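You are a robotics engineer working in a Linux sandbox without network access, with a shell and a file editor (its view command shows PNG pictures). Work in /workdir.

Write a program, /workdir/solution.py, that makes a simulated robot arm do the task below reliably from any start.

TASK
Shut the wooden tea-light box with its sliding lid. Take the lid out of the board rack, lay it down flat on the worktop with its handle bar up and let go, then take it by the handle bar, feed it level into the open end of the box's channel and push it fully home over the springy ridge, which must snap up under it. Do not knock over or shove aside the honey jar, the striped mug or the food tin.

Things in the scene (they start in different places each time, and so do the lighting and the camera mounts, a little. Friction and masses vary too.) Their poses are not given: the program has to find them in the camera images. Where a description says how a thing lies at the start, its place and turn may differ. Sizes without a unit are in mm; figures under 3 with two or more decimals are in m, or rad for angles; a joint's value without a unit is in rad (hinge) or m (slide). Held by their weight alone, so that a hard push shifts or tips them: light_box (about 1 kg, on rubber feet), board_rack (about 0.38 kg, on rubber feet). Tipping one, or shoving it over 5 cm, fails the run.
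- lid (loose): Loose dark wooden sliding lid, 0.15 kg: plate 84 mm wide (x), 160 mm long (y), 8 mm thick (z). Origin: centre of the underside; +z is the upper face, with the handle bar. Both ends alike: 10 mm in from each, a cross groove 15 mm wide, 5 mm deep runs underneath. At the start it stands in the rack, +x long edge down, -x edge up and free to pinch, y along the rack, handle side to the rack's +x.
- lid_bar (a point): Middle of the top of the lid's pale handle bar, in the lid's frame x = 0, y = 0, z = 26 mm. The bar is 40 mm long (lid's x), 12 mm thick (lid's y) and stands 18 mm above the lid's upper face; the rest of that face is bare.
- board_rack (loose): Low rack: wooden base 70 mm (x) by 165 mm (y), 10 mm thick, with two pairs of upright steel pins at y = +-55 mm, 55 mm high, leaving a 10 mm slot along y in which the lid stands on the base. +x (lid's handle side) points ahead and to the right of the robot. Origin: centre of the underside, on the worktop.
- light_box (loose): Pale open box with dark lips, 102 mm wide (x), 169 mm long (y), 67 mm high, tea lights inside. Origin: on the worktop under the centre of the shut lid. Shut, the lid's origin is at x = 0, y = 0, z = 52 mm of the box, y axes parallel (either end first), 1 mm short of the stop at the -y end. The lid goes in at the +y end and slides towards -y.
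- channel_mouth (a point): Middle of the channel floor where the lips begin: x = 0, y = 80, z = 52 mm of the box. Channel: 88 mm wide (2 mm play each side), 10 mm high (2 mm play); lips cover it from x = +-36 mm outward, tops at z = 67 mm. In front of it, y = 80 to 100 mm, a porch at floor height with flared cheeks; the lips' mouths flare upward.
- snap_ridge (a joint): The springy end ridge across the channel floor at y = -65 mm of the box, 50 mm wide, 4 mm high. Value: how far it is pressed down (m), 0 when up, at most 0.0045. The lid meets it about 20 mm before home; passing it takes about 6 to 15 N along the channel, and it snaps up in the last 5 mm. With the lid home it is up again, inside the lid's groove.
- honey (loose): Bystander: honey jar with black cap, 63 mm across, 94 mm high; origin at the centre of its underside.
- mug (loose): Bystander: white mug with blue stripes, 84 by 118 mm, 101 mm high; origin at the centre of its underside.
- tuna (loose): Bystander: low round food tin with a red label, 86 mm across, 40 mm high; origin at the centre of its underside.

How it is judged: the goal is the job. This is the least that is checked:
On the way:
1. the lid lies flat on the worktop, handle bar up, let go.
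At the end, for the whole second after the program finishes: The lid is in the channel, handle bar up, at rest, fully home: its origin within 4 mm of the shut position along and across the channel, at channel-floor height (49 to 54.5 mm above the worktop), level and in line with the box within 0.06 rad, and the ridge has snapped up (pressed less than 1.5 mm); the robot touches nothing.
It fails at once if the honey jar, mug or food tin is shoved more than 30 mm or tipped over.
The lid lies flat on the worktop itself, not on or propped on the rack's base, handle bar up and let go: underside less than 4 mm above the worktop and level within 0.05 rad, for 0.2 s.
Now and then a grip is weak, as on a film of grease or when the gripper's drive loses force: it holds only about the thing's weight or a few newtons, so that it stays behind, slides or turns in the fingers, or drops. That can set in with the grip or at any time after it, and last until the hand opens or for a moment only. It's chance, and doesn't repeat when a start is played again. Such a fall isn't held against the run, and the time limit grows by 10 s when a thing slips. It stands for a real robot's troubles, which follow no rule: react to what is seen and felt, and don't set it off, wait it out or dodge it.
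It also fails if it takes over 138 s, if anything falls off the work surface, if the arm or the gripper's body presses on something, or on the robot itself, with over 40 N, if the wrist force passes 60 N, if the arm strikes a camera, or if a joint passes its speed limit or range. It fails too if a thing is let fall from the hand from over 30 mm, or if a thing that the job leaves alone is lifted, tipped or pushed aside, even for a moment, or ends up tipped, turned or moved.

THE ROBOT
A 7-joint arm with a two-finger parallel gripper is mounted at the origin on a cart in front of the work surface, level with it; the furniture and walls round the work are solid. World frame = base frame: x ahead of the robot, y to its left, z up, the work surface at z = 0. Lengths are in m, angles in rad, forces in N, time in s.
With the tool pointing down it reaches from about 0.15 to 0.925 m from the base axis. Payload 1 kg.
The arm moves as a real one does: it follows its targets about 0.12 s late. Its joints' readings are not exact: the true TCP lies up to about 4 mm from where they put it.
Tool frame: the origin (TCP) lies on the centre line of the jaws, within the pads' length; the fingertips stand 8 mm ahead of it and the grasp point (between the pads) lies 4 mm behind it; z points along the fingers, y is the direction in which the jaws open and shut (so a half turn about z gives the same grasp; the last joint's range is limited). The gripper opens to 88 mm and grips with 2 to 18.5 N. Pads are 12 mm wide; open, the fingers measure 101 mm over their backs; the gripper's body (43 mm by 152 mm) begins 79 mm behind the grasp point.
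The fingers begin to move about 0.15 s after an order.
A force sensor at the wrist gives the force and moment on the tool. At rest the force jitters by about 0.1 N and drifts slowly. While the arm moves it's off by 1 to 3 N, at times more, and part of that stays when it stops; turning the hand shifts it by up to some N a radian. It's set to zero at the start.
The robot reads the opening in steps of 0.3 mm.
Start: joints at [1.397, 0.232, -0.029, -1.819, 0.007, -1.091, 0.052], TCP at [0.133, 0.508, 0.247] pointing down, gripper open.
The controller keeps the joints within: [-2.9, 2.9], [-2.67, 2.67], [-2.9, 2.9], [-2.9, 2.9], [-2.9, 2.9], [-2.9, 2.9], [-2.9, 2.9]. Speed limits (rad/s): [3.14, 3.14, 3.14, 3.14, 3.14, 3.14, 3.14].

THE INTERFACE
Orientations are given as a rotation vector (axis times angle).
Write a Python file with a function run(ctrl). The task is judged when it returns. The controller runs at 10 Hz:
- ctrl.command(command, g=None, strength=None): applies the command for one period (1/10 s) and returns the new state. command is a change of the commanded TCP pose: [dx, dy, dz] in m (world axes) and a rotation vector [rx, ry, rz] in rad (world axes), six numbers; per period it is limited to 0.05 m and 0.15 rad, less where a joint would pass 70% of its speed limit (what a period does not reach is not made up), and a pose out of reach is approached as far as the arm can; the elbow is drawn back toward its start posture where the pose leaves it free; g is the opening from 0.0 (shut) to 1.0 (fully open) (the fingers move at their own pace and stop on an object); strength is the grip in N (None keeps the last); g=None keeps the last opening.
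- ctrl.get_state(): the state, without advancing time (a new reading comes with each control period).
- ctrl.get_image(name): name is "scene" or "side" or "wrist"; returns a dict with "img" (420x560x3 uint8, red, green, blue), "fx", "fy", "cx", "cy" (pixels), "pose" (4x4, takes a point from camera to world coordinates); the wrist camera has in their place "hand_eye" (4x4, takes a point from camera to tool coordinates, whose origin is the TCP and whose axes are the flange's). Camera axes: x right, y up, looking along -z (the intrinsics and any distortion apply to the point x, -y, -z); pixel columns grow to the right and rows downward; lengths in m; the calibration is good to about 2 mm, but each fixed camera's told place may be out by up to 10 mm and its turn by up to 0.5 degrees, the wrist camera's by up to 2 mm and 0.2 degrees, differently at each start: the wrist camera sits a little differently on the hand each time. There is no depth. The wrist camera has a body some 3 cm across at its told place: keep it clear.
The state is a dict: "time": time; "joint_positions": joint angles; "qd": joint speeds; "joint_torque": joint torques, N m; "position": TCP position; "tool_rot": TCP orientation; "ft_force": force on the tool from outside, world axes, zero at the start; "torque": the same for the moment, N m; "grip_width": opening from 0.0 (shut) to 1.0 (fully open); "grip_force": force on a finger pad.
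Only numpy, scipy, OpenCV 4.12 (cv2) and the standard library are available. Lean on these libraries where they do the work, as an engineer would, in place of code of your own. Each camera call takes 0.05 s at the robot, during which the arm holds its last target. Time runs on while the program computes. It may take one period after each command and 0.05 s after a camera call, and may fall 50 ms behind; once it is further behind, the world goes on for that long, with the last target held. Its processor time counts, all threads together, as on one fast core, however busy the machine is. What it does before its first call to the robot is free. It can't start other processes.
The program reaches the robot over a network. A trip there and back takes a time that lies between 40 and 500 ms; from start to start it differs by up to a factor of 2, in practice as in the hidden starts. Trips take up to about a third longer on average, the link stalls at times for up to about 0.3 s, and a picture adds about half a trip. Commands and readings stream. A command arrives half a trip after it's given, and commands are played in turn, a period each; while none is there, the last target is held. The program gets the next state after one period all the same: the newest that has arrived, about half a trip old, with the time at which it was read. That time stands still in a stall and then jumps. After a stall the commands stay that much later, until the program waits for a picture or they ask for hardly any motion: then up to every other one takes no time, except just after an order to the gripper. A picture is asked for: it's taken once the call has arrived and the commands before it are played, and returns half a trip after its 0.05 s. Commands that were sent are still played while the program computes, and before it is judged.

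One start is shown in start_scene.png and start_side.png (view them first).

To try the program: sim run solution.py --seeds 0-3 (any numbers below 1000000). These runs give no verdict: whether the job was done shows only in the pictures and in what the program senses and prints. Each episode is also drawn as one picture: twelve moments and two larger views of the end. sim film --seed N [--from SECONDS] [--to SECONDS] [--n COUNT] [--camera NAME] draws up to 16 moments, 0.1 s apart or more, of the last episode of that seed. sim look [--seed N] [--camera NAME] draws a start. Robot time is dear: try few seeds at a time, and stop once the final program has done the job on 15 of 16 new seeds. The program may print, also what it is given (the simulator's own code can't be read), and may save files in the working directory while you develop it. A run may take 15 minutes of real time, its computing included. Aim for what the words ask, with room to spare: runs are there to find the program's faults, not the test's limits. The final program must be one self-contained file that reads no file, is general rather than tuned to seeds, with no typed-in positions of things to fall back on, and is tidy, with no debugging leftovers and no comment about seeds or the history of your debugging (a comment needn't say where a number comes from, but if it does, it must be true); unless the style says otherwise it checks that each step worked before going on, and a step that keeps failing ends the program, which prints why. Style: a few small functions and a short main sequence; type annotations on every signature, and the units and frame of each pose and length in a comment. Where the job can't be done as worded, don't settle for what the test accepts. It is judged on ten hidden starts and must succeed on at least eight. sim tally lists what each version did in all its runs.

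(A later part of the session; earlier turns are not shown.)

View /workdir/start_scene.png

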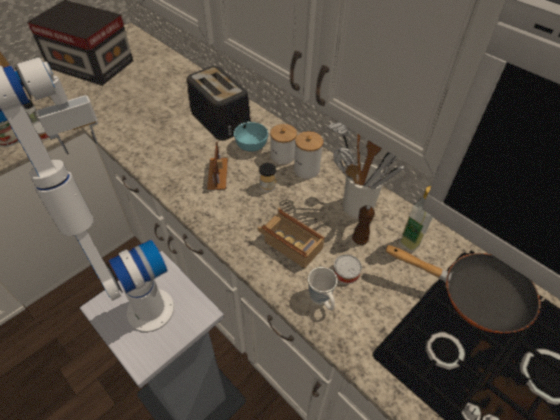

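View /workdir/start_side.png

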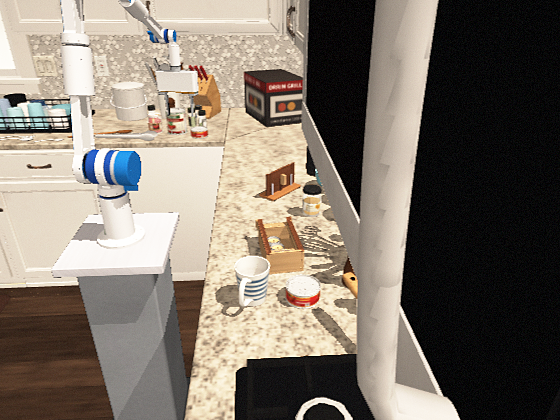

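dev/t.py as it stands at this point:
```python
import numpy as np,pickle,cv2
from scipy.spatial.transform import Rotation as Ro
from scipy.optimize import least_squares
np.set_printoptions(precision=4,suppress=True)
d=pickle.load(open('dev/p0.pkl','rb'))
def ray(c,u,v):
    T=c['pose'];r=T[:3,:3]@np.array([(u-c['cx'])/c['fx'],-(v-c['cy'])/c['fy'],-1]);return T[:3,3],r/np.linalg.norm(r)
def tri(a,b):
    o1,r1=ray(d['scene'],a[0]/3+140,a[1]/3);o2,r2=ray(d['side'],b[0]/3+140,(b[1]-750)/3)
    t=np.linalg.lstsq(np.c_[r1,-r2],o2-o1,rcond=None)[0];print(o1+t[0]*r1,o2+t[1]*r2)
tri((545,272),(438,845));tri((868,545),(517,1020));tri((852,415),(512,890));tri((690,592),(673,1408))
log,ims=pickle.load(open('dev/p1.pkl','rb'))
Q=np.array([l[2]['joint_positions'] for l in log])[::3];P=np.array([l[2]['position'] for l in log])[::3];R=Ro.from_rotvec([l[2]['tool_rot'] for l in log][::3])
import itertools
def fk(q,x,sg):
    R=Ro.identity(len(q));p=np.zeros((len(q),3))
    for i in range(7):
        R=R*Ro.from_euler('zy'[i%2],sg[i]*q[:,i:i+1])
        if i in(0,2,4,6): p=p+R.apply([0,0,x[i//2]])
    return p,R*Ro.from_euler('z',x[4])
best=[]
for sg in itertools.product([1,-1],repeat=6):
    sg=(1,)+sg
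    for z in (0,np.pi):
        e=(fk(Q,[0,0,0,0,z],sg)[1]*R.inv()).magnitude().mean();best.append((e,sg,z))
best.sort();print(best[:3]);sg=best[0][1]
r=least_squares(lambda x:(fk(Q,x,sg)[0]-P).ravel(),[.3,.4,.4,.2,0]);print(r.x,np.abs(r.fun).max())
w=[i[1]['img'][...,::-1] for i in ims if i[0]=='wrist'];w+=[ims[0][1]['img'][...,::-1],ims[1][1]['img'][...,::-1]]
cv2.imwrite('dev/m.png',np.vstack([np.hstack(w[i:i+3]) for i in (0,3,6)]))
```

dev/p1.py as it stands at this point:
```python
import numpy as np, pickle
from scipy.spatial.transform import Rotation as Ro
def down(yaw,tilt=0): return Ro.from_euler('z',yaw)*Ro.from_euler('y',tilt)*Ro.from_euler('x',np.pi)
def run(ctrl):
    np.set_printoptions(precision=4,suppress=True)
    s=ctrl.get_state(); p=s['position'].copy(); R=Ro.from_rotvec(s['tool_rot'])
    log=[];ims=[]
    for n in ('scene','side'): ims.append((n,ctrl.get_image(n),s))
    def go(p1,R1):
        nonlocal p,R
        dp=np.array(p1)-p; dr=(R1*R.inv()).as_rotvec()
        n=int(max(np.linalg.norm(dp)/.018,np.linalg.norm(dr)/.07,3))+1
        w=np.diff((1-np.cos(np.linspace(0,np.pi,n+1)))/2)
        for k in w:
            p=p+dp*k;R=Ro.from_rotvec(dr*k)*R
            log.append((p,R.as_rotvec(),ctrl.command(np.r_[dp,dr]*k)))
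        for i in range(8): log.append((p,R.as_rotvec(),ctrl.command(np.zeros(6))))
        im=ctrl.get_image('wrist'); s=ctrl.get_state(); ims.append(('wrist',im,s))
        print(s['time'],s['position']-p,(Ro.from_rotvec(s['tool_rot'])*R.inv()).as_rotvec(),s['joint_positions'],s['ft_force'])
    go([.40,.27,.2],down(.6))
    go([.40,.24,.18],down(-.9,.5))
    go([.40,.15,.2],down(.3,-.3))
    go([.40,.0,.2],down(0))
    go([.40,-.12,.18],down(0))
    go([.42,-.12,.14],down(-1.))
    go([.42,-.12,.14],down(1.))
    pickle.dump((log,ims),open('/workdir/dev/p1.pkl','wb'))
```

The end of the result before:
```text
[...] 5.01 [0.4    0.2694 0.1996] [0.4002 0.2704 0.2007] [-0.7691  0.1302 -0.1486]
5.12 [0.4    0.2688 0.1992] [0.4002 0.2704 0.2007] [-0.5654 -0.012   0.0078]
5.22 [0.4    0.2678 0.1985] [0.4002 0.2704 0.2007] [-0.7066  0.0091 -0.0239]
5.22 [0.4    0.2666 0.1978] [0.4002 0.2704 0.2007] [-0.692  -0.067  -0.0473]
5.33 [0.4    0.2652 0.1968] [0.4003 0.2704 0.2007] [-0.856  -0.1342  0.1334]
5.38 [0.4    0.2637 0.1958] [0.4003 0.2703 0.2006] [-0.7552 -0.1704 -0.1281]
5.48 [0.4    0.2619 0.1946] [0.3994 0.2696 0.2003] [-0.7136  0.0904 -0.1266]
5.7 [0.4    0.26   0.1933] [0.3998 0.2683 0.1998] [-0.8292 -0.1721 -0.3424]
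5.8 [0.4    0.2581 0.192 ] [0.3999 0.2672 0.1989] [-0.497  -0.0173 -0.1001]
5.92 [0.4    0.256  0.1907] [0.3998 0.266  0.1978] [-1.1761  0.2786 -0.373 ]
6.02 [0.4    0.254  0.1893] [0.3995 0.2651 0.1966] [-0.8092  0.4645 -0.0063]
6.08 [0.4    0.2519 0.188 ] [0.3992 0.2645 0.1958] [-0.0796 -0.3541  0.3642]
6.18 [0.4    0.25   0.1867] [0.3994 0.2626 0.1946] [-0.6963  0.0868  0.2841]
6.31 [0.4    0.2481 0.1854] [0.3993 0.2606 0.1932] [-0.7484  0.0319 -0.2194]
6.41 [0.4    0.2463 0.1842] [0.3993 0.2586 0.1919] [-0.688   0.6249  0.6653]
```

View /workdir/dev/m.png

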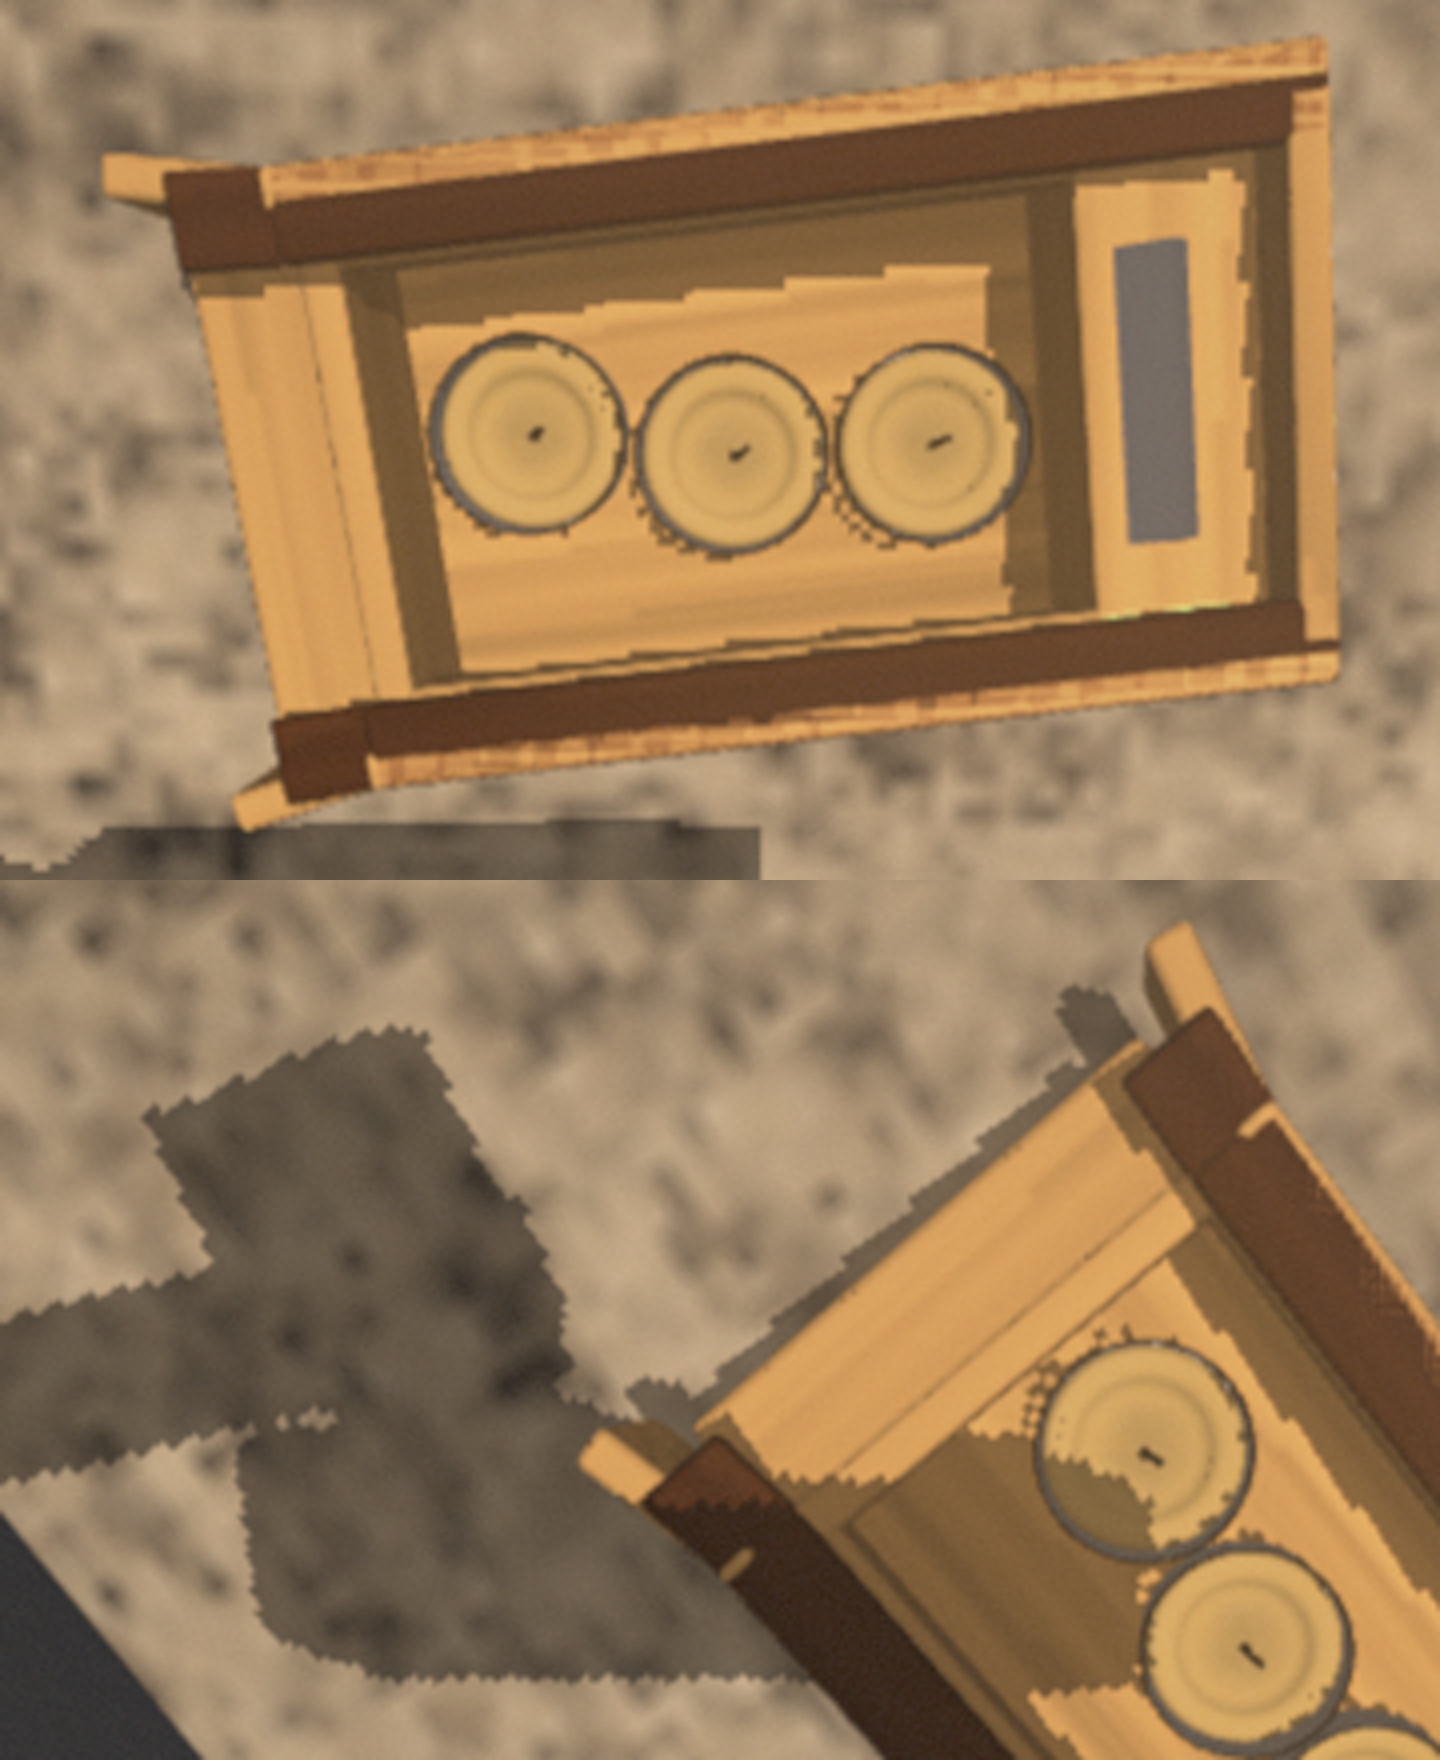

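```bash
cd /workdir; cat > dev/t.py <<'E'
import numpy as np,pickle,cv2
from scipy.spatial.transform import Rotation as Ro
np.set_printoptions(precision=4,suppress=True)
log,ims=pickle.load(open('dev/p1.pkl','rb'))
W=[]
for n,c,s in ims:
    if n=='wrist':
        T=np.eye(4);T[:3,:3]=Ro.from_rotvec(s['tool_rot']).as_matrix();T[:3,3]=s['position'];c['pose']=T@c['hand_eye'];W.append(c)
def proj(c,P):
    T=c['pose'];q=(P-T[:3,3])@T[:3,:3]
    return np.stack([c['cx']+c['fx']*q[...,0]/-q[...,2],c['cy']-c['fy']*q[...,1]/-q[...,2]],-1)
def back(c,u,v,z):
    T=c['pose'];r=T[:3,:3]@np.array([(u-c['cx'])/c['fx'],-(v-c['cy'])/c['fy'],-1]);return T[:3,3]+r*(z-T[2,3])/r[2]
c=W[4];pts=[back(c,90+u/4-.375,v/4-.375,.067) for u,v in[(275,263),(1290,143),(365,705),(1300,601)]];print(np.array(pts))
a=(pts[0]+pts[2])/2;b=(pts[1]+pts[3])/2;ey=(a-b)/np.linalg.norm(a-b);o=a-ey*.08;o[2]=0;ex=np.cross(ey,[0,0,1]);print(o,np.arctan2(ex[1],ex[0]))
out=[]
Y,X=np.meshgrid(np.arange(.12,-.1,-.00025),np.arange(.07,-.07,-.00025))
for k,z in((4,.067),(5,.067),(6,.067),(3,.067),(4,.052),(5,.052)):
    uv=proj(W[k],o+X[...,None]*ex+Y[...,None]*ey+[0,0,z]).astype('f4')
    im=cv2.remap(W[k]['img'][...,::-1].copy(),uv[...,0],uv[...,1],cv2.INTER_CUBIC)
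    for x in (-51,-44,-36,36,44,51):
        r=int((70-x)*4);im[r,::6]=(0,255,0)
    for y in (100,80,-65,-81):
        r=int((120-y)*4);im[::6,r]=(0,255,0)
    out.append(im)
cv2.imwrite('dev/m.png',np.vstack([np.hstack(out[i:i+2]) for i in(0,2,4)]))
out=[]
for k in(0,2,6):
    L=np.log(cv2.GaussianBlur(W[k]['img'].astype('f4'),(0,0),.7)+1)
    out.append(np.hstack([(L[...,0]-L[...,1])*350,(L[...,1]-L[...,2])*300,(L[...,0]-3)*100]).clip(0,255))
cv2.imwrite('dev/n.png',np.vstack(out).astype('u1'))
E
python3 dev/t.py
```

View /workdir/dev/m.png

View /workdir/dev/n.png

```text
[[ 0.4935 -0.0644  0.067 ]
 [ 0.5116 -0.2263  0.067 ]
 [ 0.4215 -0.0742  0.067 ]
 [ 0.4394 -0.2344  0.067 ]]
[ 0.4664 -0.1488  0.    ] 0.11129047974788617
```

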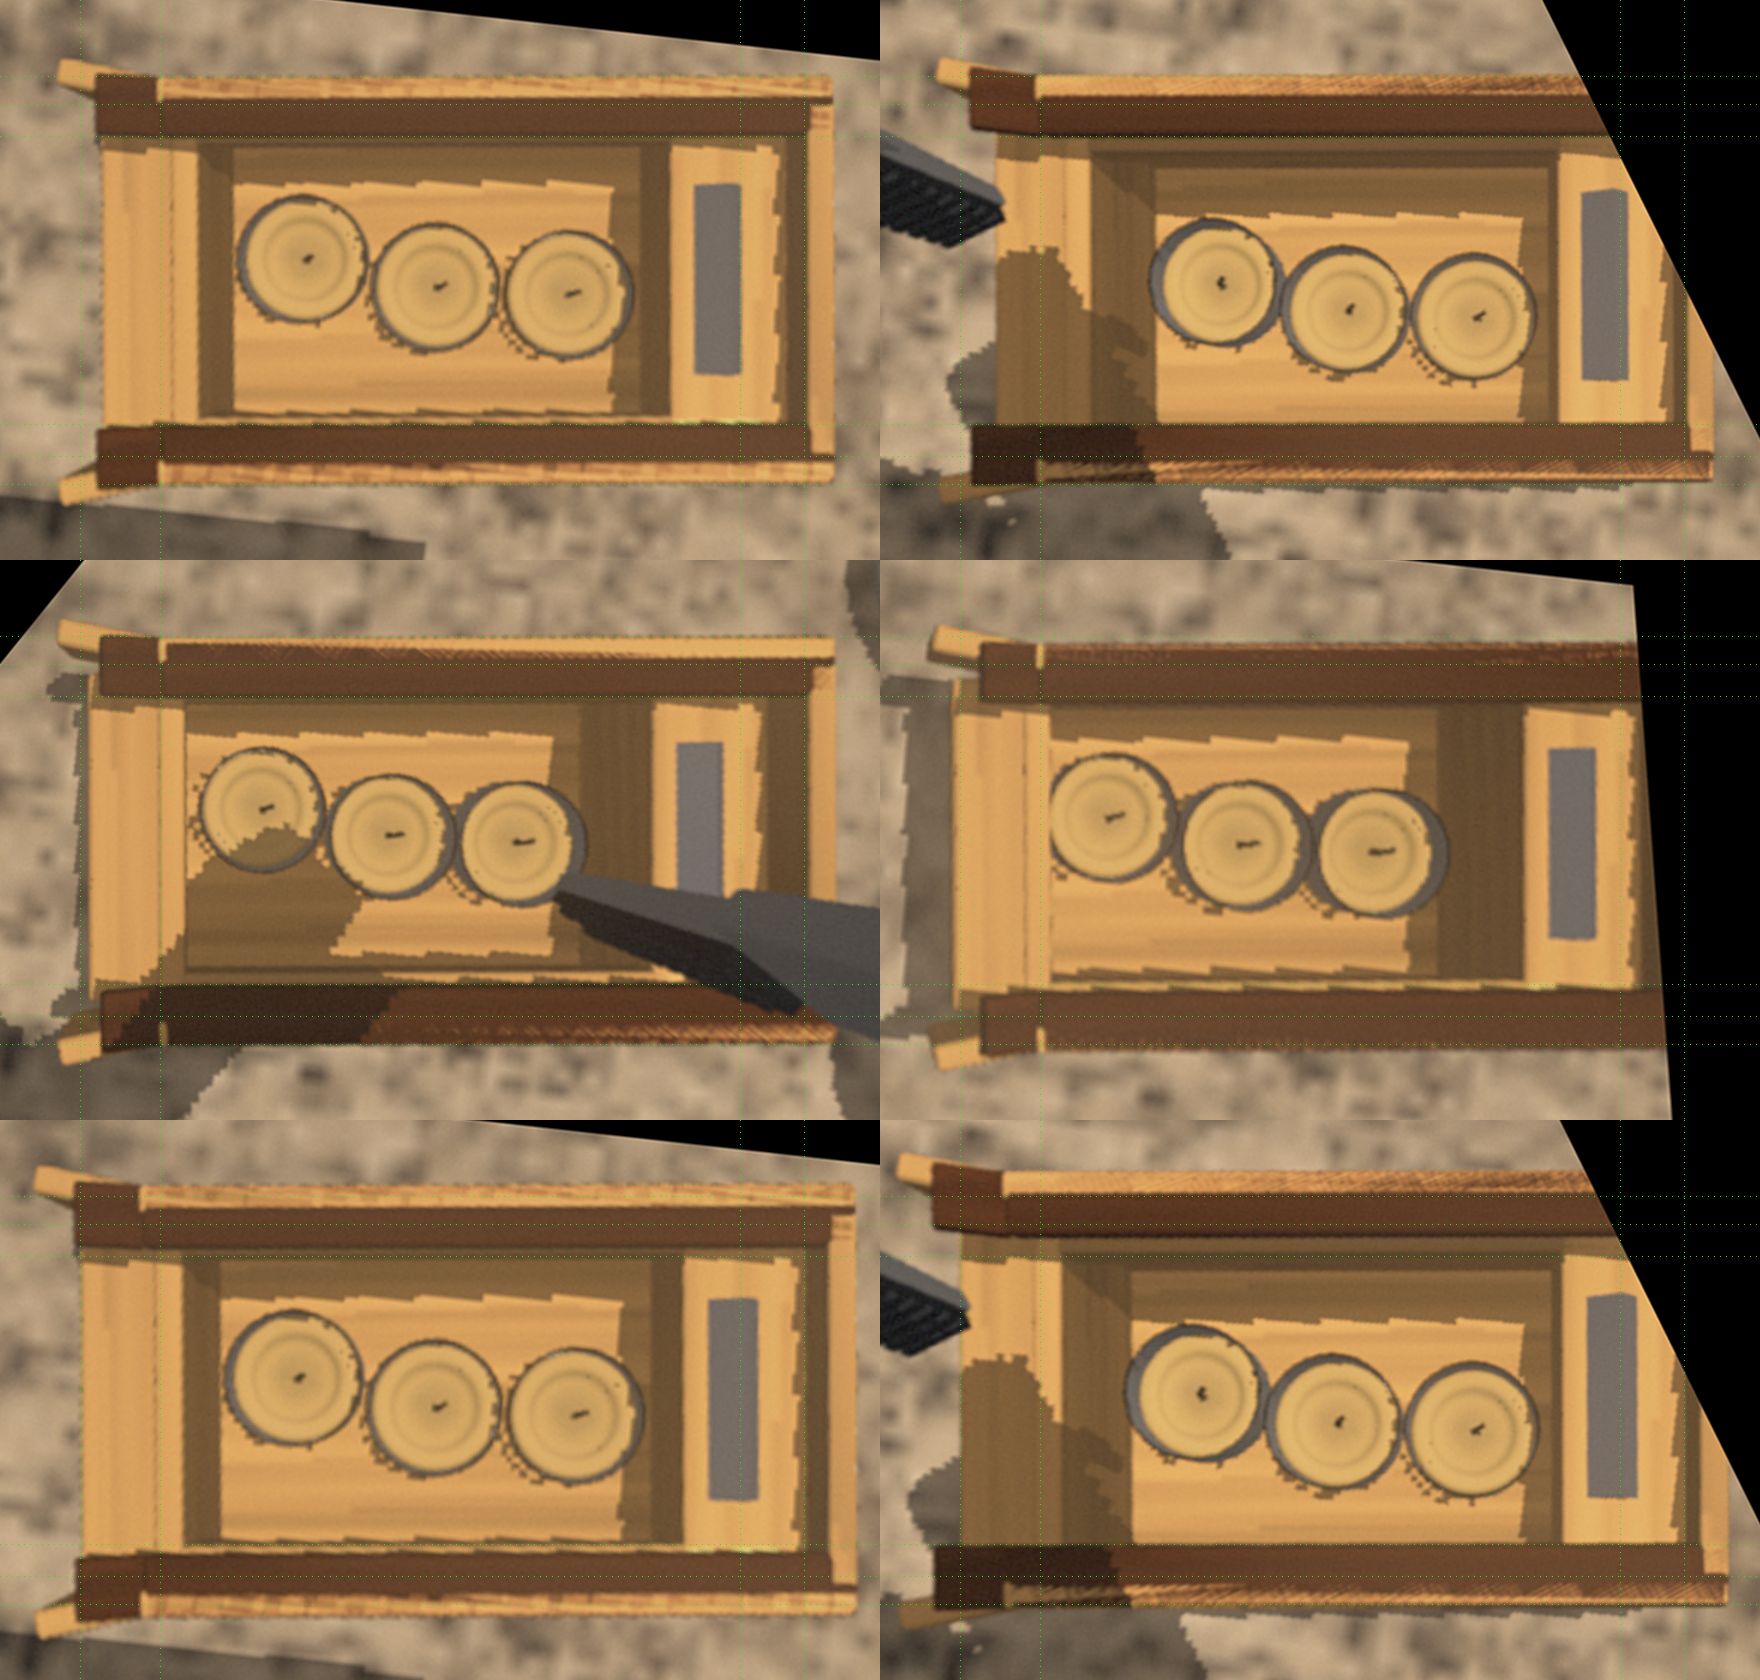

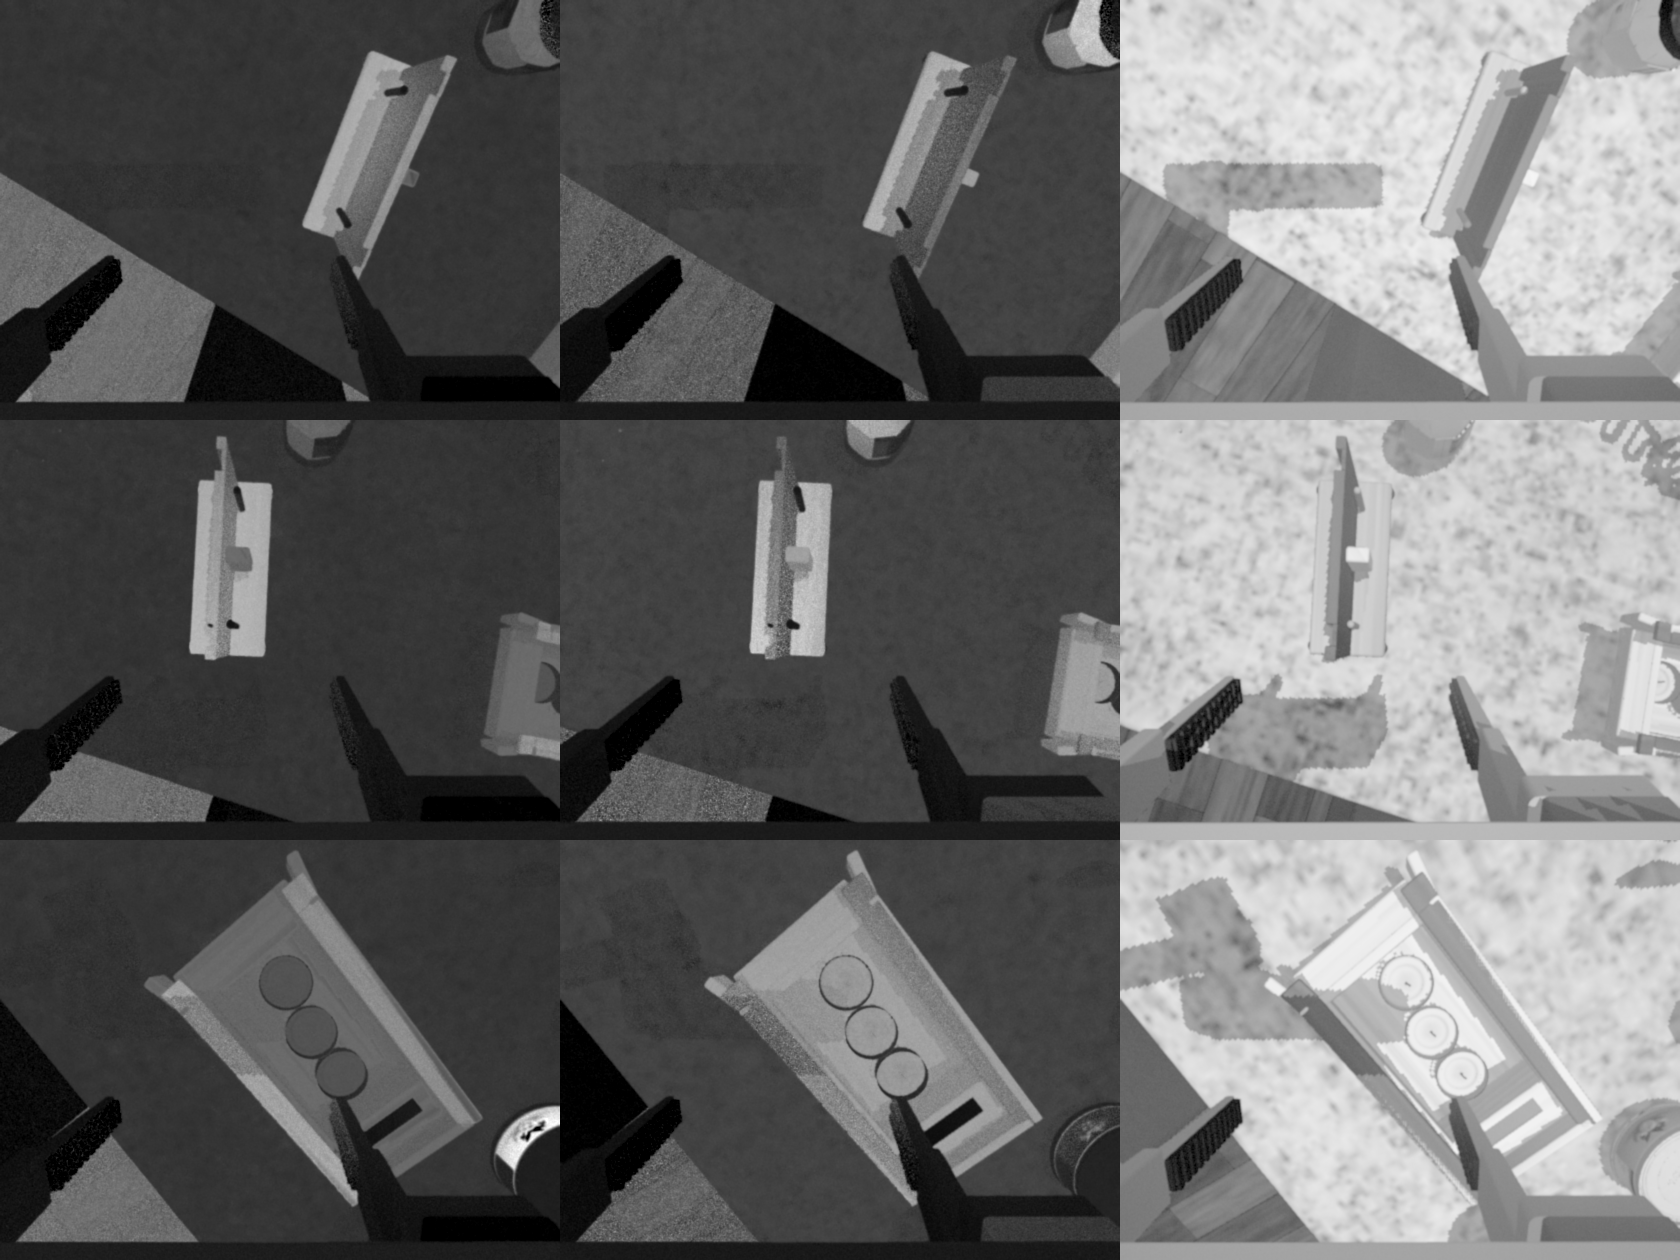

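```bash
cd /workdir; for s in $(seq 8 39); do sim look --seed $s >/dev/null; done
cat > dev/t.py <<'E'
import numpy as np,pickle,cv2
c=pickle.load(open('dev/p0.pkl','rb'))['scene']
def proj(c,P):
    T=c['pose'];q=(P-T[:3,3])@T[:3,:3]
    return np.stack([c['cx']+c['fx']*q[...,0]/-q[...,2],c['cy']-c['fy']*q[...,1]/-q[...,2]],-1)
Y,X=np.meshgrid(np.arange(.6,-.45,-.003),np.arange(.75,.24,-.003))
uv=proj(c,np.stack([X,Y,0*X+.01],-1)).astype('f4');out=[]
for i in list(range(1,9))+list(range(10,42)):
    im=cv2.convertScaleAbs(cv2.remap(cv2.imread(f'pics/look_{i}.png'),uv[...,0],uv[...,1],cv2.INTER_CUBIC),alpha=1.3)
    for x in (.3,.4,.5,.6): im[int((.75-x)/.003),::3]=(0,160,0)
    for y in (.4,.2,0,-.2): im[::3,int((.6-y)/.003)]=(0,160,0)
    cv2.putText(im,str(len(out)),(3,15),0,.5,(255,255,255));out.append(im)
cv2.imwrite('dev/m.png',np.vstack([np.hstack(out[i:i+5]) for i in range(0,40,5)]))
E
python3 dev/t.py
python3 - <<'E'
s=open('/workdir/dev/p1.py').read()
a=s.index("    go([.40,.27");b=s.index("    pickle.dump")
s=s[:a]+"""    go([.30,.5,.33],down(0,-1.2))
    go([.34,.5,.36],down(0,-1.92))
    go([.28,.5,.46],down(0,-1.75))
    go([.30,.5,.3],down(0.6,-.6))
    go([.36,.40,.22],down(0.3,-.1))
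    go([.36,.14,.22],down(0.3,-.1))
    go([.36,-.12,.22],down(0.,-.1))
    go([.40,.1,.17],down(1.2))
    go([.45,.2,.13],down(2.18,.785))
    for n in ('scene','side'): ims.append((n,ctrl.get_image(n),ctrl.get_state()))
"""+s[b:].replace('p1.pkl','p2.pkl')
open('/workdir/dev/p2.py','w').write(s)
E
sim run dev/p2.py --seeds 0
python3 -c "
import pickle,cv2,numpy as np
log,ims=pickle.load(open('dev/p2.pkl','rb'))
w=[i[1]['img'][...,::-1] for i in ims[3:]];w=w[:2]+w[3:]
cv2.imwrite('dev/n.png',np.vstack([np.hstack(w[i:i+3]) for i in (0,3,6)]))"
```

View /workdir/dev/m.png

View /workdir/dev/n.png

```text
seed 0: ran (33.59 s)
  peaks (forces smoothed over 0.04 s; joint_speed as a share of its limit): {'wrist_N': 0.78, 'joint_speed': 0.54}
  printed:
    5.6083 [0.0002 0.0004 0.0008] [ 0.0001 -0.0017 -0.0002] [ 1.8013  0.3589 -0.3614 -2.0089 -1.2753 -1.1549  2.2699] [ 0.2834 -1.0974  1.3541]
    8.475 [0.0002 0.0004 0.0007] [-0.     -0.0016 -0.0001] [ 1.8293  0.7168 -0.5571 -2.0712 -1.7254 -1.5012  2.7759] [-0.4534 -1.0401  1.4369]
    10.7667 [0.0001 0.0005 0.0007] [-0.0002 -0.0016 -0.    ] [ 1.9981  0.4388 -0.5567 -2.0132 -1.6021 -1.4805  2.4109] [-0.3585 -1.0575  1.5416]
    14.4333 [0.0003 0.0007 0.0008] [ 0.001  -0.0016 -0.0001] [ 1.5218  0.1234 -0.3053 -1.992  -0.5544 -0.601   1.0218] [ 0.5947 -0.6785  0.5329]
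    16.9667 [0.0002 0.0004 0.0008] [ 0.0004 -0.0016 -0.0001] [ 1.0905  0.2671 -0.1947 -1.8578 -0.0083 -0.9379  0.6094] [ 0.8794 -0.813   0.0331]
    20.1417 [0.0002 0.0004 0.0007] [ 0.0004 -0.0017 -0.0001] [ 0.7397 -0.019  -0.2656 -2.1729 -0.0292 -0.887   0.1913] [ 0.8336 -0.7404  0.2064]
    23.3583 [0.0003 0.0003 0.0008] [-0.0002 -0.002  -0.0002] [ 0.1521 -0.0164 -0.3914 -2.1655  0.0228 -0.8922 -0.2527] [ 1.1309 -1.0557  0.2143]
    26.9167 [0.0002 0.0004 0.0007] [ 0.0015 -0.0007  0.0001] [ 0.3574  0.1248 -0.0398 -2.1513  0.0081 -0.8644 -0.8874] [ 0.0644 -0.0604 -0.0007]
    30.4667 [0.0001 0.0005 0.0007] [0.0013 0.0009 0.0002] [ 0.9371  0.4609 -0.0984 -2.1145 -0.8823 -1.01   -0.6784] [-0.7256 -0.4276 -0.9722]
seed 0 drawn, picture: /workdir/pics/film_3_0.png
1 run
```

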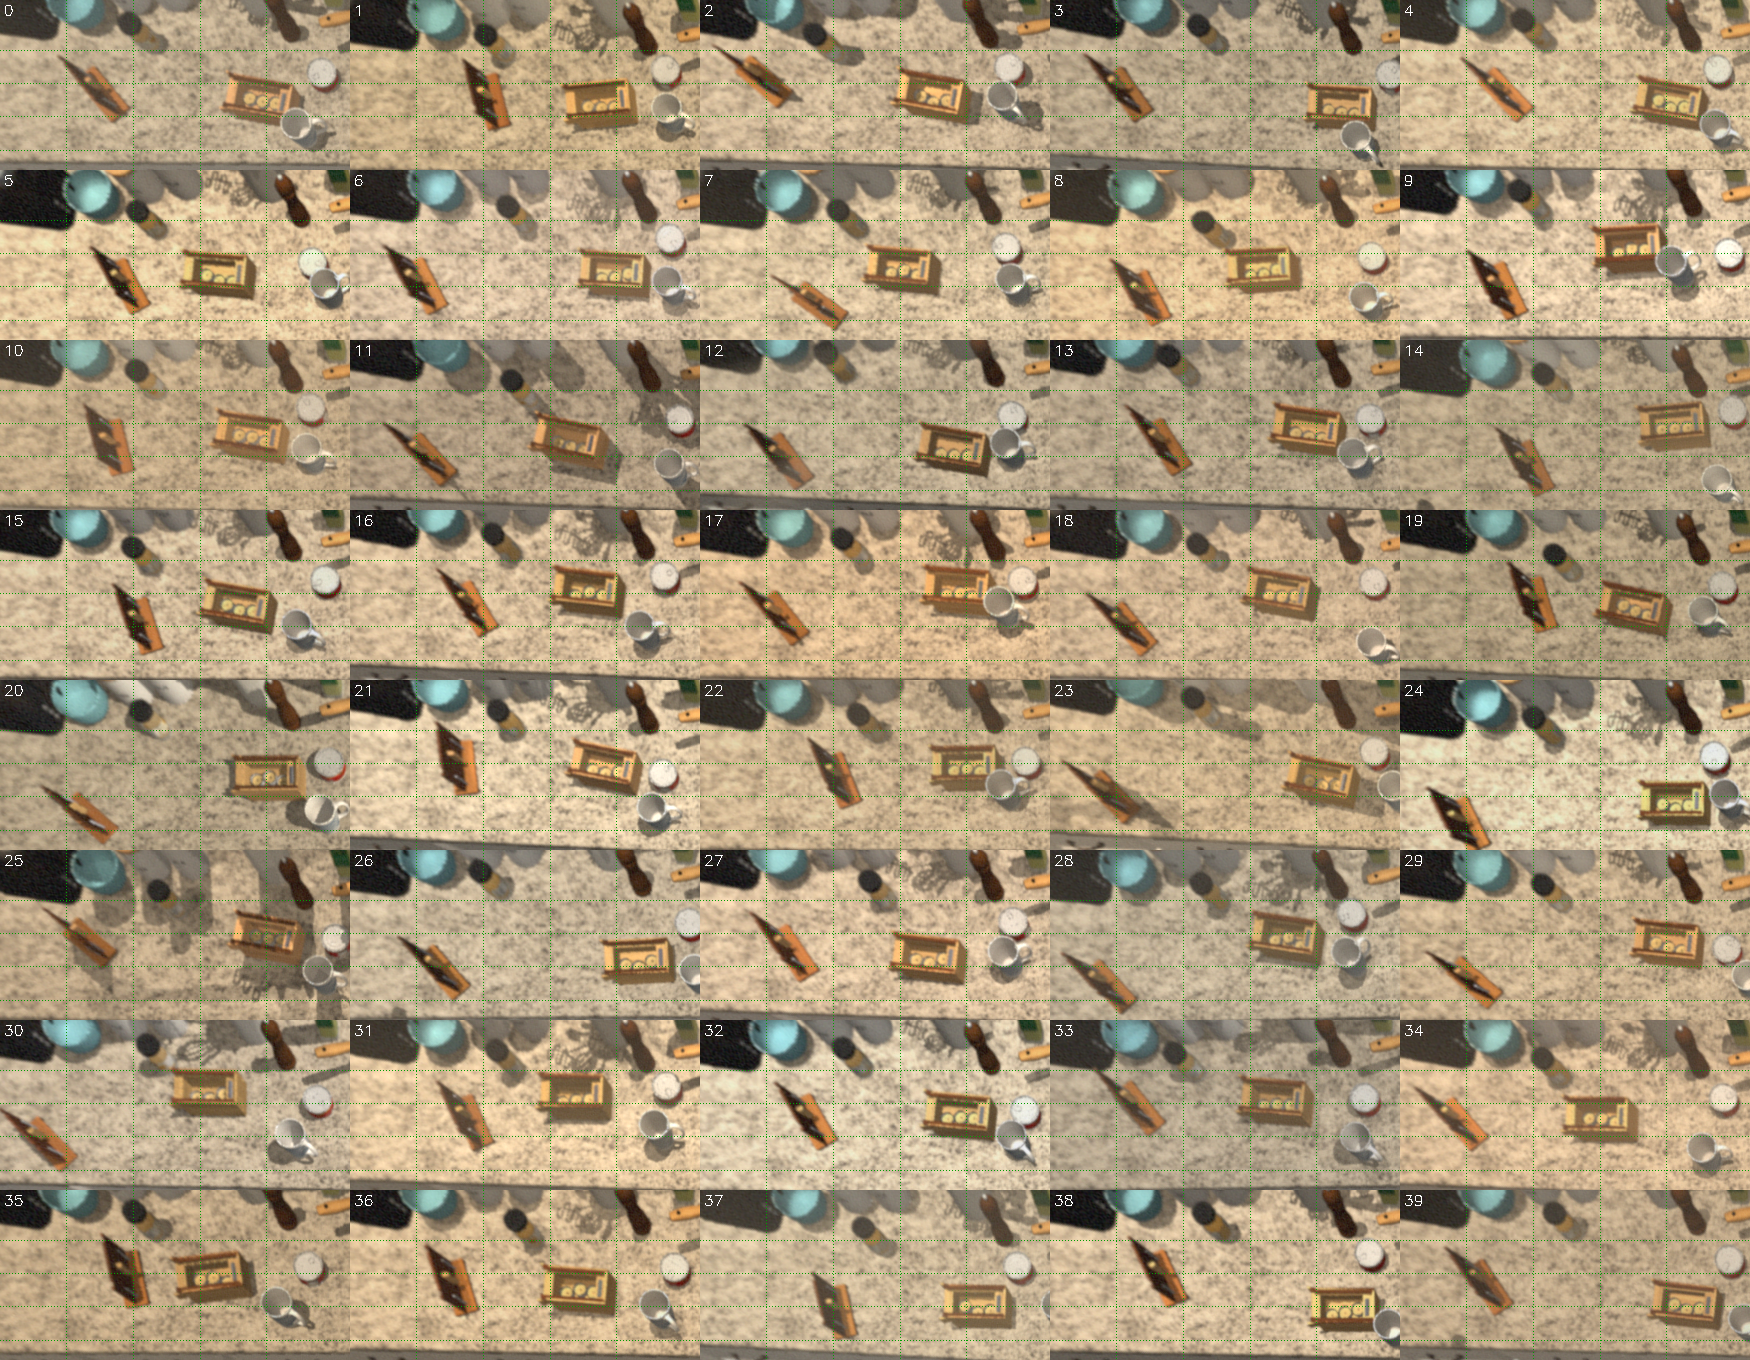

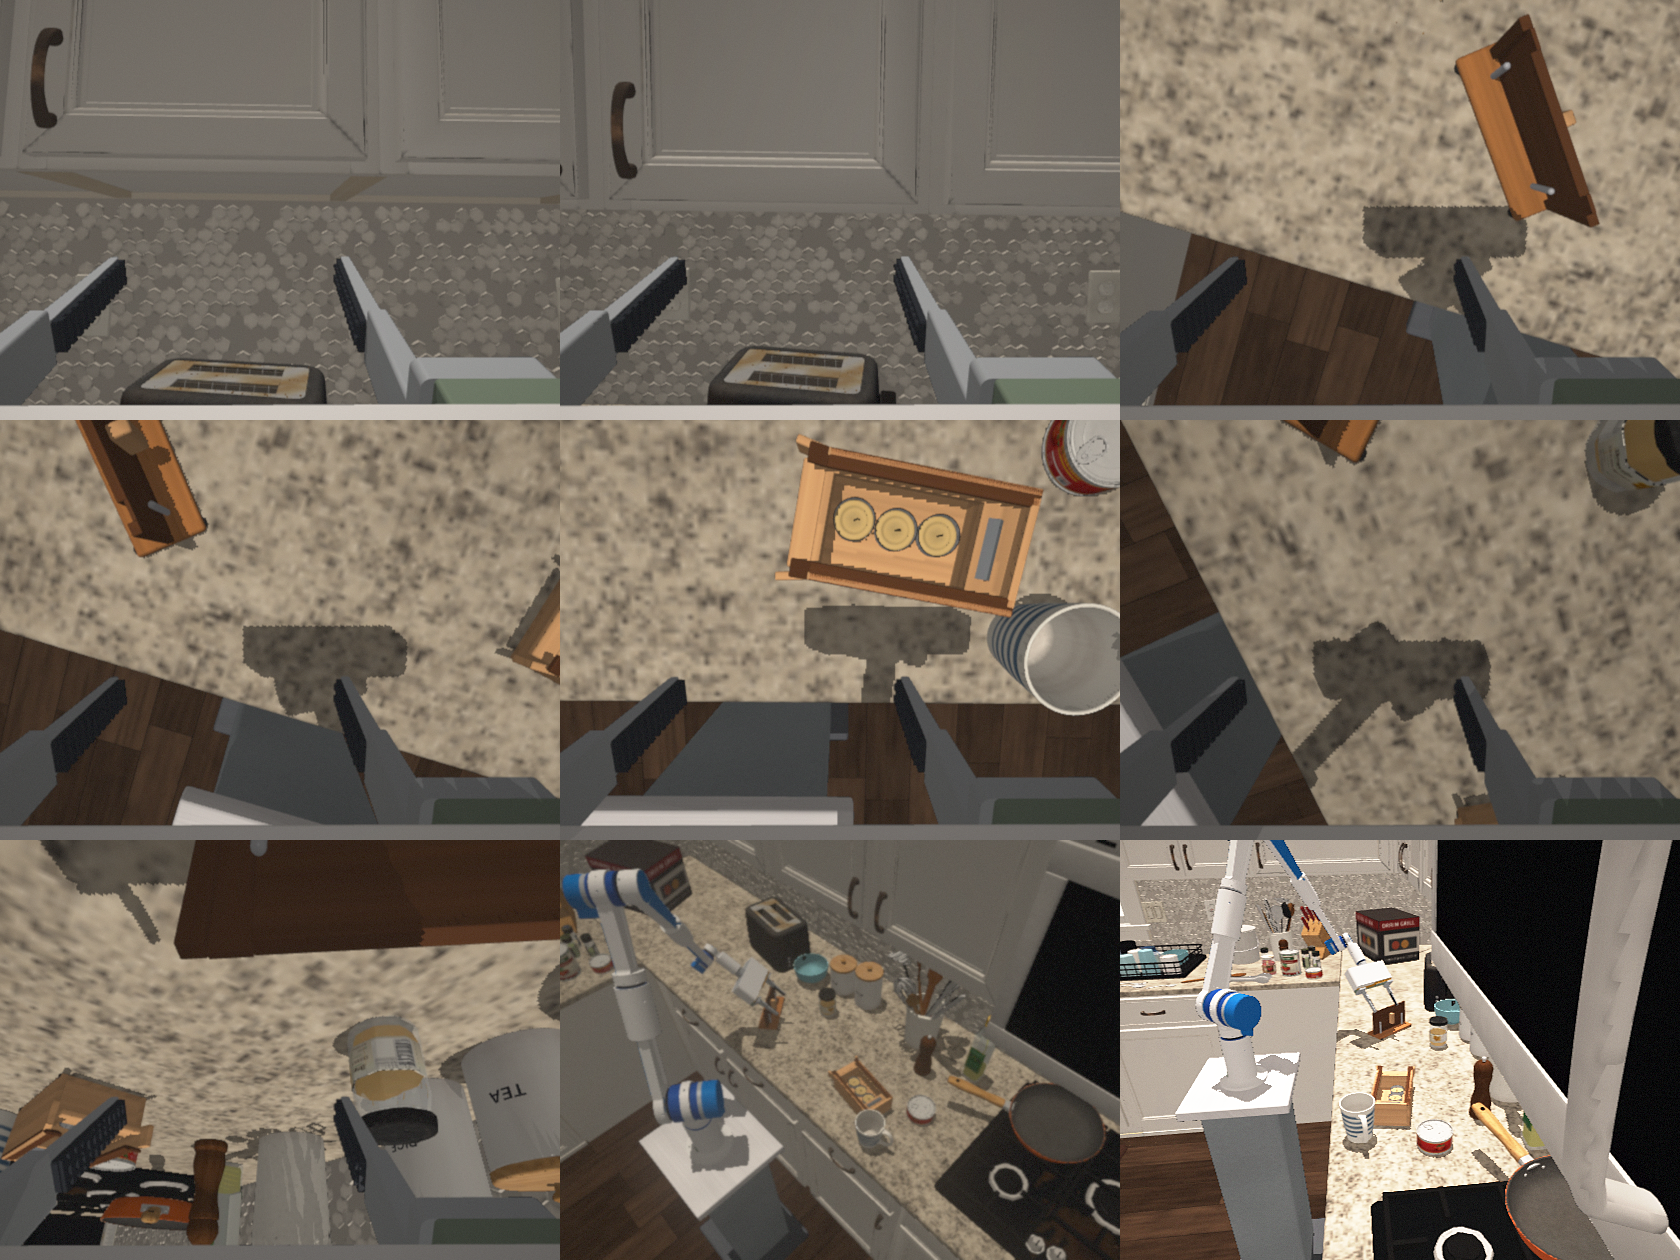

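```bash
cd /workdir; cat > dev/ik.py <<'E'
import numpy as np,pickle
from scipy.spatial.transform import Rotation as Ro
np.set_printoptions(precision=2,suppress=True,linewidth=170)
sg=(1,1,1,-1,1,-1,1);off={0:(0,.0644,.2298),2:(0,-.0603,.5207),4:(0,-.0351,.4585),6:(0,0,.2787)}
q0=np.array([1.397,0.232,-0.029,-1.819,0.007,-1.091,0.052])
def fk(q):
    R=np.eye(3);p=np.zeros(3);ax=[];ps=[]
    for i in range(7):
        a=np.eye(3)[2-i%2]*sg[i];ax.append(R@a);ps.append(p);R=R@Ro.from_rotvec(a*q[i]).as_matrix()
        if i in off:p=p+R@off[i]
    J=np.array([np.r_[np.cross(a,p-o),a] for a,o in zip(ax,ps)]).T
    return p,R@np.diag([-1,-1,1]),J,ps
def clear(q):
    ps=fk(q)[3];P=np.r_[np.linspace(ps[3],ps[5],40),np.linspace(ps[5],fk(q)[0],20)]
    return np.hypot(np.maximum(.505-P[:,0],0),np.maximum(.53-P[:,2],0)).min()
def down(yaw,tilt=0): return Ro.from_euler('z',yaw)*Ro.from_euler('y',tilt)*Ro.from_euler('x',np.pi)
def go(q,p1,R1,g=.05):
    p0,R0,_,_=fk(q);R0=Ro.from_matrix(R0);dr=(R1*R0.inv()).as_rotvec();Q=[q]
    for t in np.linspace(0,1,25)[1:]:
        pt=p0+t*(np.array(p1)-p0);Rt=Ro.from_rotvec(dr*t)*R0
        for k in range(3):
            p,R,J,_=fk(q);Ji=np.linalg.pinv(J);q=q+Ji@np.r_[pt-p,(Rt*Ro.from_matrix(R).inv()).as_rotvec()]+(np.eye(7)-Ji@J)@(q0-q)*g
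        Q.append(q)
    return np.array(Q)
if __name__=='__main__':
    log,ims=pickle.load(open('dev/p2.pkl','rb'));L=[]
    for (n,c,s),(u,v) in zip(ims[3:5],[(378,171),(363,208)]):
        T=np.eye(4);T[:3,:3]=Ro.from_rotvec(s['tool_rot']).as_matrix();T[:3,3]=s['position'];T=T@c['hand_eye']
        L.append((T[:3,3],T[:3,:3]@np.array([(u-c['cx'])/c['fx'],-(v-c['cy'])/c['fy'],-1])))
    t=np.linalg.lstsq(np.c_[L[0][1],-L[1][1]],L[1][0]-L[0][0],rcond=None)[0];print('corner',1000*(L[0][0]+t[0]*L[0][1]),1000*(L[1][0]+t[1]*L[1][1]))
    print(go(q0,[.45,.2,.13],down(2.18,.785))[-1])
    for x,y,dh in[(.52,.2,.15),(.51,.28,.15),(.45,.18,-.15),(.34,.42,.1),(.36,.3,0)]:
        h=np.arctan2(y,x)-np.pi/2+dh;e=np.array([np.cos(h),np.sin(h),0]);b=np.array([x,y,.052])+.017*e
        R=down(h+np.pi,-.785);z=R.as_matrix()[:,2];print((x,y),z)
        q=go(q0,[.4,0,.2],down(.3))[-1]
        for p in(b-.07*z,b,b+[0,0,.08]):
            Q=go(q,p,R);q=Q[-1];print('  ',q,'clr',round(min(map(clear,Q)),3))
        for p,r in(([.36,.5,.02],-1.57),([.38,.1,.02],-1.),([.38,.1,.02],-1.57),([.34,.05,.02],-.8)):
            h2=np.arctan2(p[1],p[0])+r
            Q=go(q,np.add(p,[0,0,.1]),down(h2+np.pi,.785));Q=np.r_[Q,go(Q[-1],p,down(h2+np.pi,.785))];print('    lay',p,r,Q[-1],'max',abs(Q).max(0),'step',abs(np.diff(Q,axis=0)).max().round(2),'clr',round(min(map(clear,Q)),3))
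E
python3 dev/ik.py
```

```text
corner [627.92 358.58 458.62] [629.43 364.91 459.64]
[ 1.08  0.5  -0.27 -2.09 -0.81 -0.95 -0.74]
(0.52, 0.2) [-0.35  0.61 -0.71]
   [-0.11  0.68  0.15 -1.66  0.6  -1.29 -2.38] clr 0.056
   [-0.17  0.71  0.31 -1.76  0.57 -1.12 -2.34] clr 0.056
   [-0.1   0.6   0.22 -1.72  0.61 -1.26 -2.3 ] clr 0.057
    lay [0.36, 0.5, 0.02] -1.57 [ 1.36  0.83 -0.1  -1.75 -0.79 -1.04 -0.66] max [1.36 0.83 0.22 1.93 0.79 1.26 2.3 ] step 0.11 clr 0.057
    lay [0.38, 0.1, 0.02] -1.0 [ 1.06  0.62 -0.33 -2.5  -1.55 -0.6  -0.07] max [1.2  0.62 0.43 2.5  1.55 1.26 2.3 ] step 0.13 clr 0.057
    lay [0.38, 0.1, 0.02] -1.57 [ 1.03  0.69 -0.31 -2.23 -0.71 -0.79 -0.44] max [1.06 0.69 0.33 2.23 0.71 1.26 2.3 ] step 0.1 clr 0.057
    lay [0.34, 0.05, 0.02] -0.8 [ 0.82  0.56 -0.15 -2.69 -1.94 -0.74  0.18] max [1.2  0.6  0.47 2.69 1.94 1.26 2.31] step 0.16 clr 0.057
(0.51, 0.28) [-0.43  0.56 -0.71]
   [-0.01  0.7   0.22 -1.61  0.57 -1.29 -2.32] clr 0.048
   [-0.07  0.74  0.4  -1.71  0.51 -1.11 -2.27] clr 0.048
   [-0.02  0.62  0.32 -1.68  0.56 -1.25 -2.24] clr 0.05
    lay [0.36, 0.5, 0.02] -1.57 [ 1.36  0.83 -0.1  -1.75 -0.79 -1.04 -0.66] max [1.36 0.83 0.32 1.87 0.79 1.25 2.24] step 0.09 clr 0.05
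    lay [0.38, 0.1, 0.02] -1.0 [ 1.06  0.62 -0.33 -2.5  -1.55 -0.6  -0.07] max [1.19 0.62 0.42 2.5  1.55 1.25 2.24] step 0.12 clr 0.05
    lay [0.38, 0.1, 0.02] -1.57 [ 1.03  0.69 -0.31 -2.23 -0.71 -0.79 -0.44] max [1.05 0.69 0.33 2.23 0.71 1.25 2.24] step 0.09 clr 0.05
    lay [0.34, 0.05, 0.02] -0.8 [ 0.82  0.56 -0.15 -2.69 -1.94 -0.74  0.18] max [1.19 0.62 0.45 2.69 1.94 1.25 2.24] step 0.15 clr 0.05
(0.45, 0.18) [-0.16  0.69 -0.71]
   [-0.07  0.53 -0.06 -1.96  0.85 -1.15 -2.48] clr 0.117
   [-0.08  0.59  0.08 -2.03  0.9  -0.99 -2.51] clr 0.122
   [ 0.01  0.46 -0.04 -1.99  0.88 -1.14 -2.4 ] clr 0.124
    lay [0.36, 0.5, 0.02] -1.57 [ 1.36  0.83 -0.1  -1.75 -0.79 -1.04 -0.66] max [1.36 0.83 0.11 2.05 0.88 1.16 2.4 ] step 0.12 clr 0.124
    lay [0.38, 0.1, 0.02] -1.0 [ 1.06  0.62 -0.33 -2.5  -1.55 -0.6  -0.07] max [1.22 0.62 0.45 2.5  1.55 1.14 2.4 ] step 0.13 clr 0.124
    lay [0.38, 0.1, 0.02] -1.57 [ 1.03  0.69 -0.31 -2.23 -0.7  -0.79 -0.44] max [1.07 0.69 0.35 2.23 0.88 1.14 2.4 ] step 0.1 clr 0.124
    lay [0.34, 0.05, 0.02] -0.8 [ 0.82  0.56 -0.15 -2.69 -1.94 -0.74  0.18] max [1.21 0.56 0.49 2.69 1.94 1.14 2.4 ] step 0.16 clr 0.124
(0.34, 0.42) [-0.59  0.39 -0.71]
   [ 0.29  0.63  0.28 -1.75  0.57 -1.22 -2.33] clr 0.094
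   [ 0.19  0.69  0.52 -1.86  0.49 -1.02 -2.25] clr 0.094
   [ 0.25  0.56  0.43 -1.82  0.56 -1.17 -2.23] clr 0.105
    lay [0.36, 0.5, 0.02] -1.57 [ 1.36  0.83 -0.1  -1.75 -0.79 -1.04 -0.66] max [1.36 0.83 0.43 1.84 0.79 1.17 2.23] step 0.08 clr 0.105
    lay [0.38, 0.1, 0.02] -1.0 [ 1.06  0.62 -0.33 -2.5  -1.55 -0.6  -0.07] max [1.18 0.62 0.43 2.5  1.55 1.17 2.23] step 0.11 clr 0.105
    lay [0.38, 0.1, 0.02] -1.57 [ 1.03  0.69 -0.31 -2.23 -0.71 -0.79 -0.44] max [1.05 0.69 0.43 2.23 0.71 1.17 2.23] step 0.08 clr 0.105
    lay [0.34, 0.05, 0.02] -0.8 [ 0.82  0.56 -0.15 -2.69 -1.94 -0.74  0.18] max [1.17 0.56 0.43 2.69 1.94 1.17 2.23] step 0.13 clr 0.105
(0.36, 0.3) [-0.45  0.54 -0.71]
   [ 0.15  0.54  0.09 -1.94  0.71 -1.18 -2.48] clr 0.113
   [ 0.09  0.59  0.28 -2.03  0.71 -0.99 -2.46] clr 0.113
   [ 0.19  0.45  0.14 -1.99  0.73 -1.16 -2.4 ] clr 0.125
    lay [0.36, 0.5, 0.02] -1.57 [ 1.36  0.83 -0.1  -1.75 -0.79 -1.04 -0.66] max [1.36 0.83 0.14 1.99 0.79 1.17 2.4 ] step 0.1 clr 0.125
    lay [0.38, 0.1, 0.02] -1.0 [ 1.06  0.62 -0.33 -2.5  -1.55 -0.6  -0.07] max [1.2  0.62 0.43 2.5  1.55 1.16 2.4 ] step 0.11 clr 0.125
    lay [0.38, 0.1, 0.02] -1.57 [ 1.03  0.69 -0.31 -2.23 -0.7  -0.79 -0.44] max [1.06 0.69 0.34 2.23 0.73 1.16 2.4 ] step 0.09 clr 0.125
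    lay [0.34, 0.05, 0.02] -0.8 [ 0.82  0.56 -0.15 -2.69 -1.94 -0.74  0.18] max [1.19 0.56 0.45 2.69 1.94 1.16 2.4 ] step 0.14 clr 0.125
```

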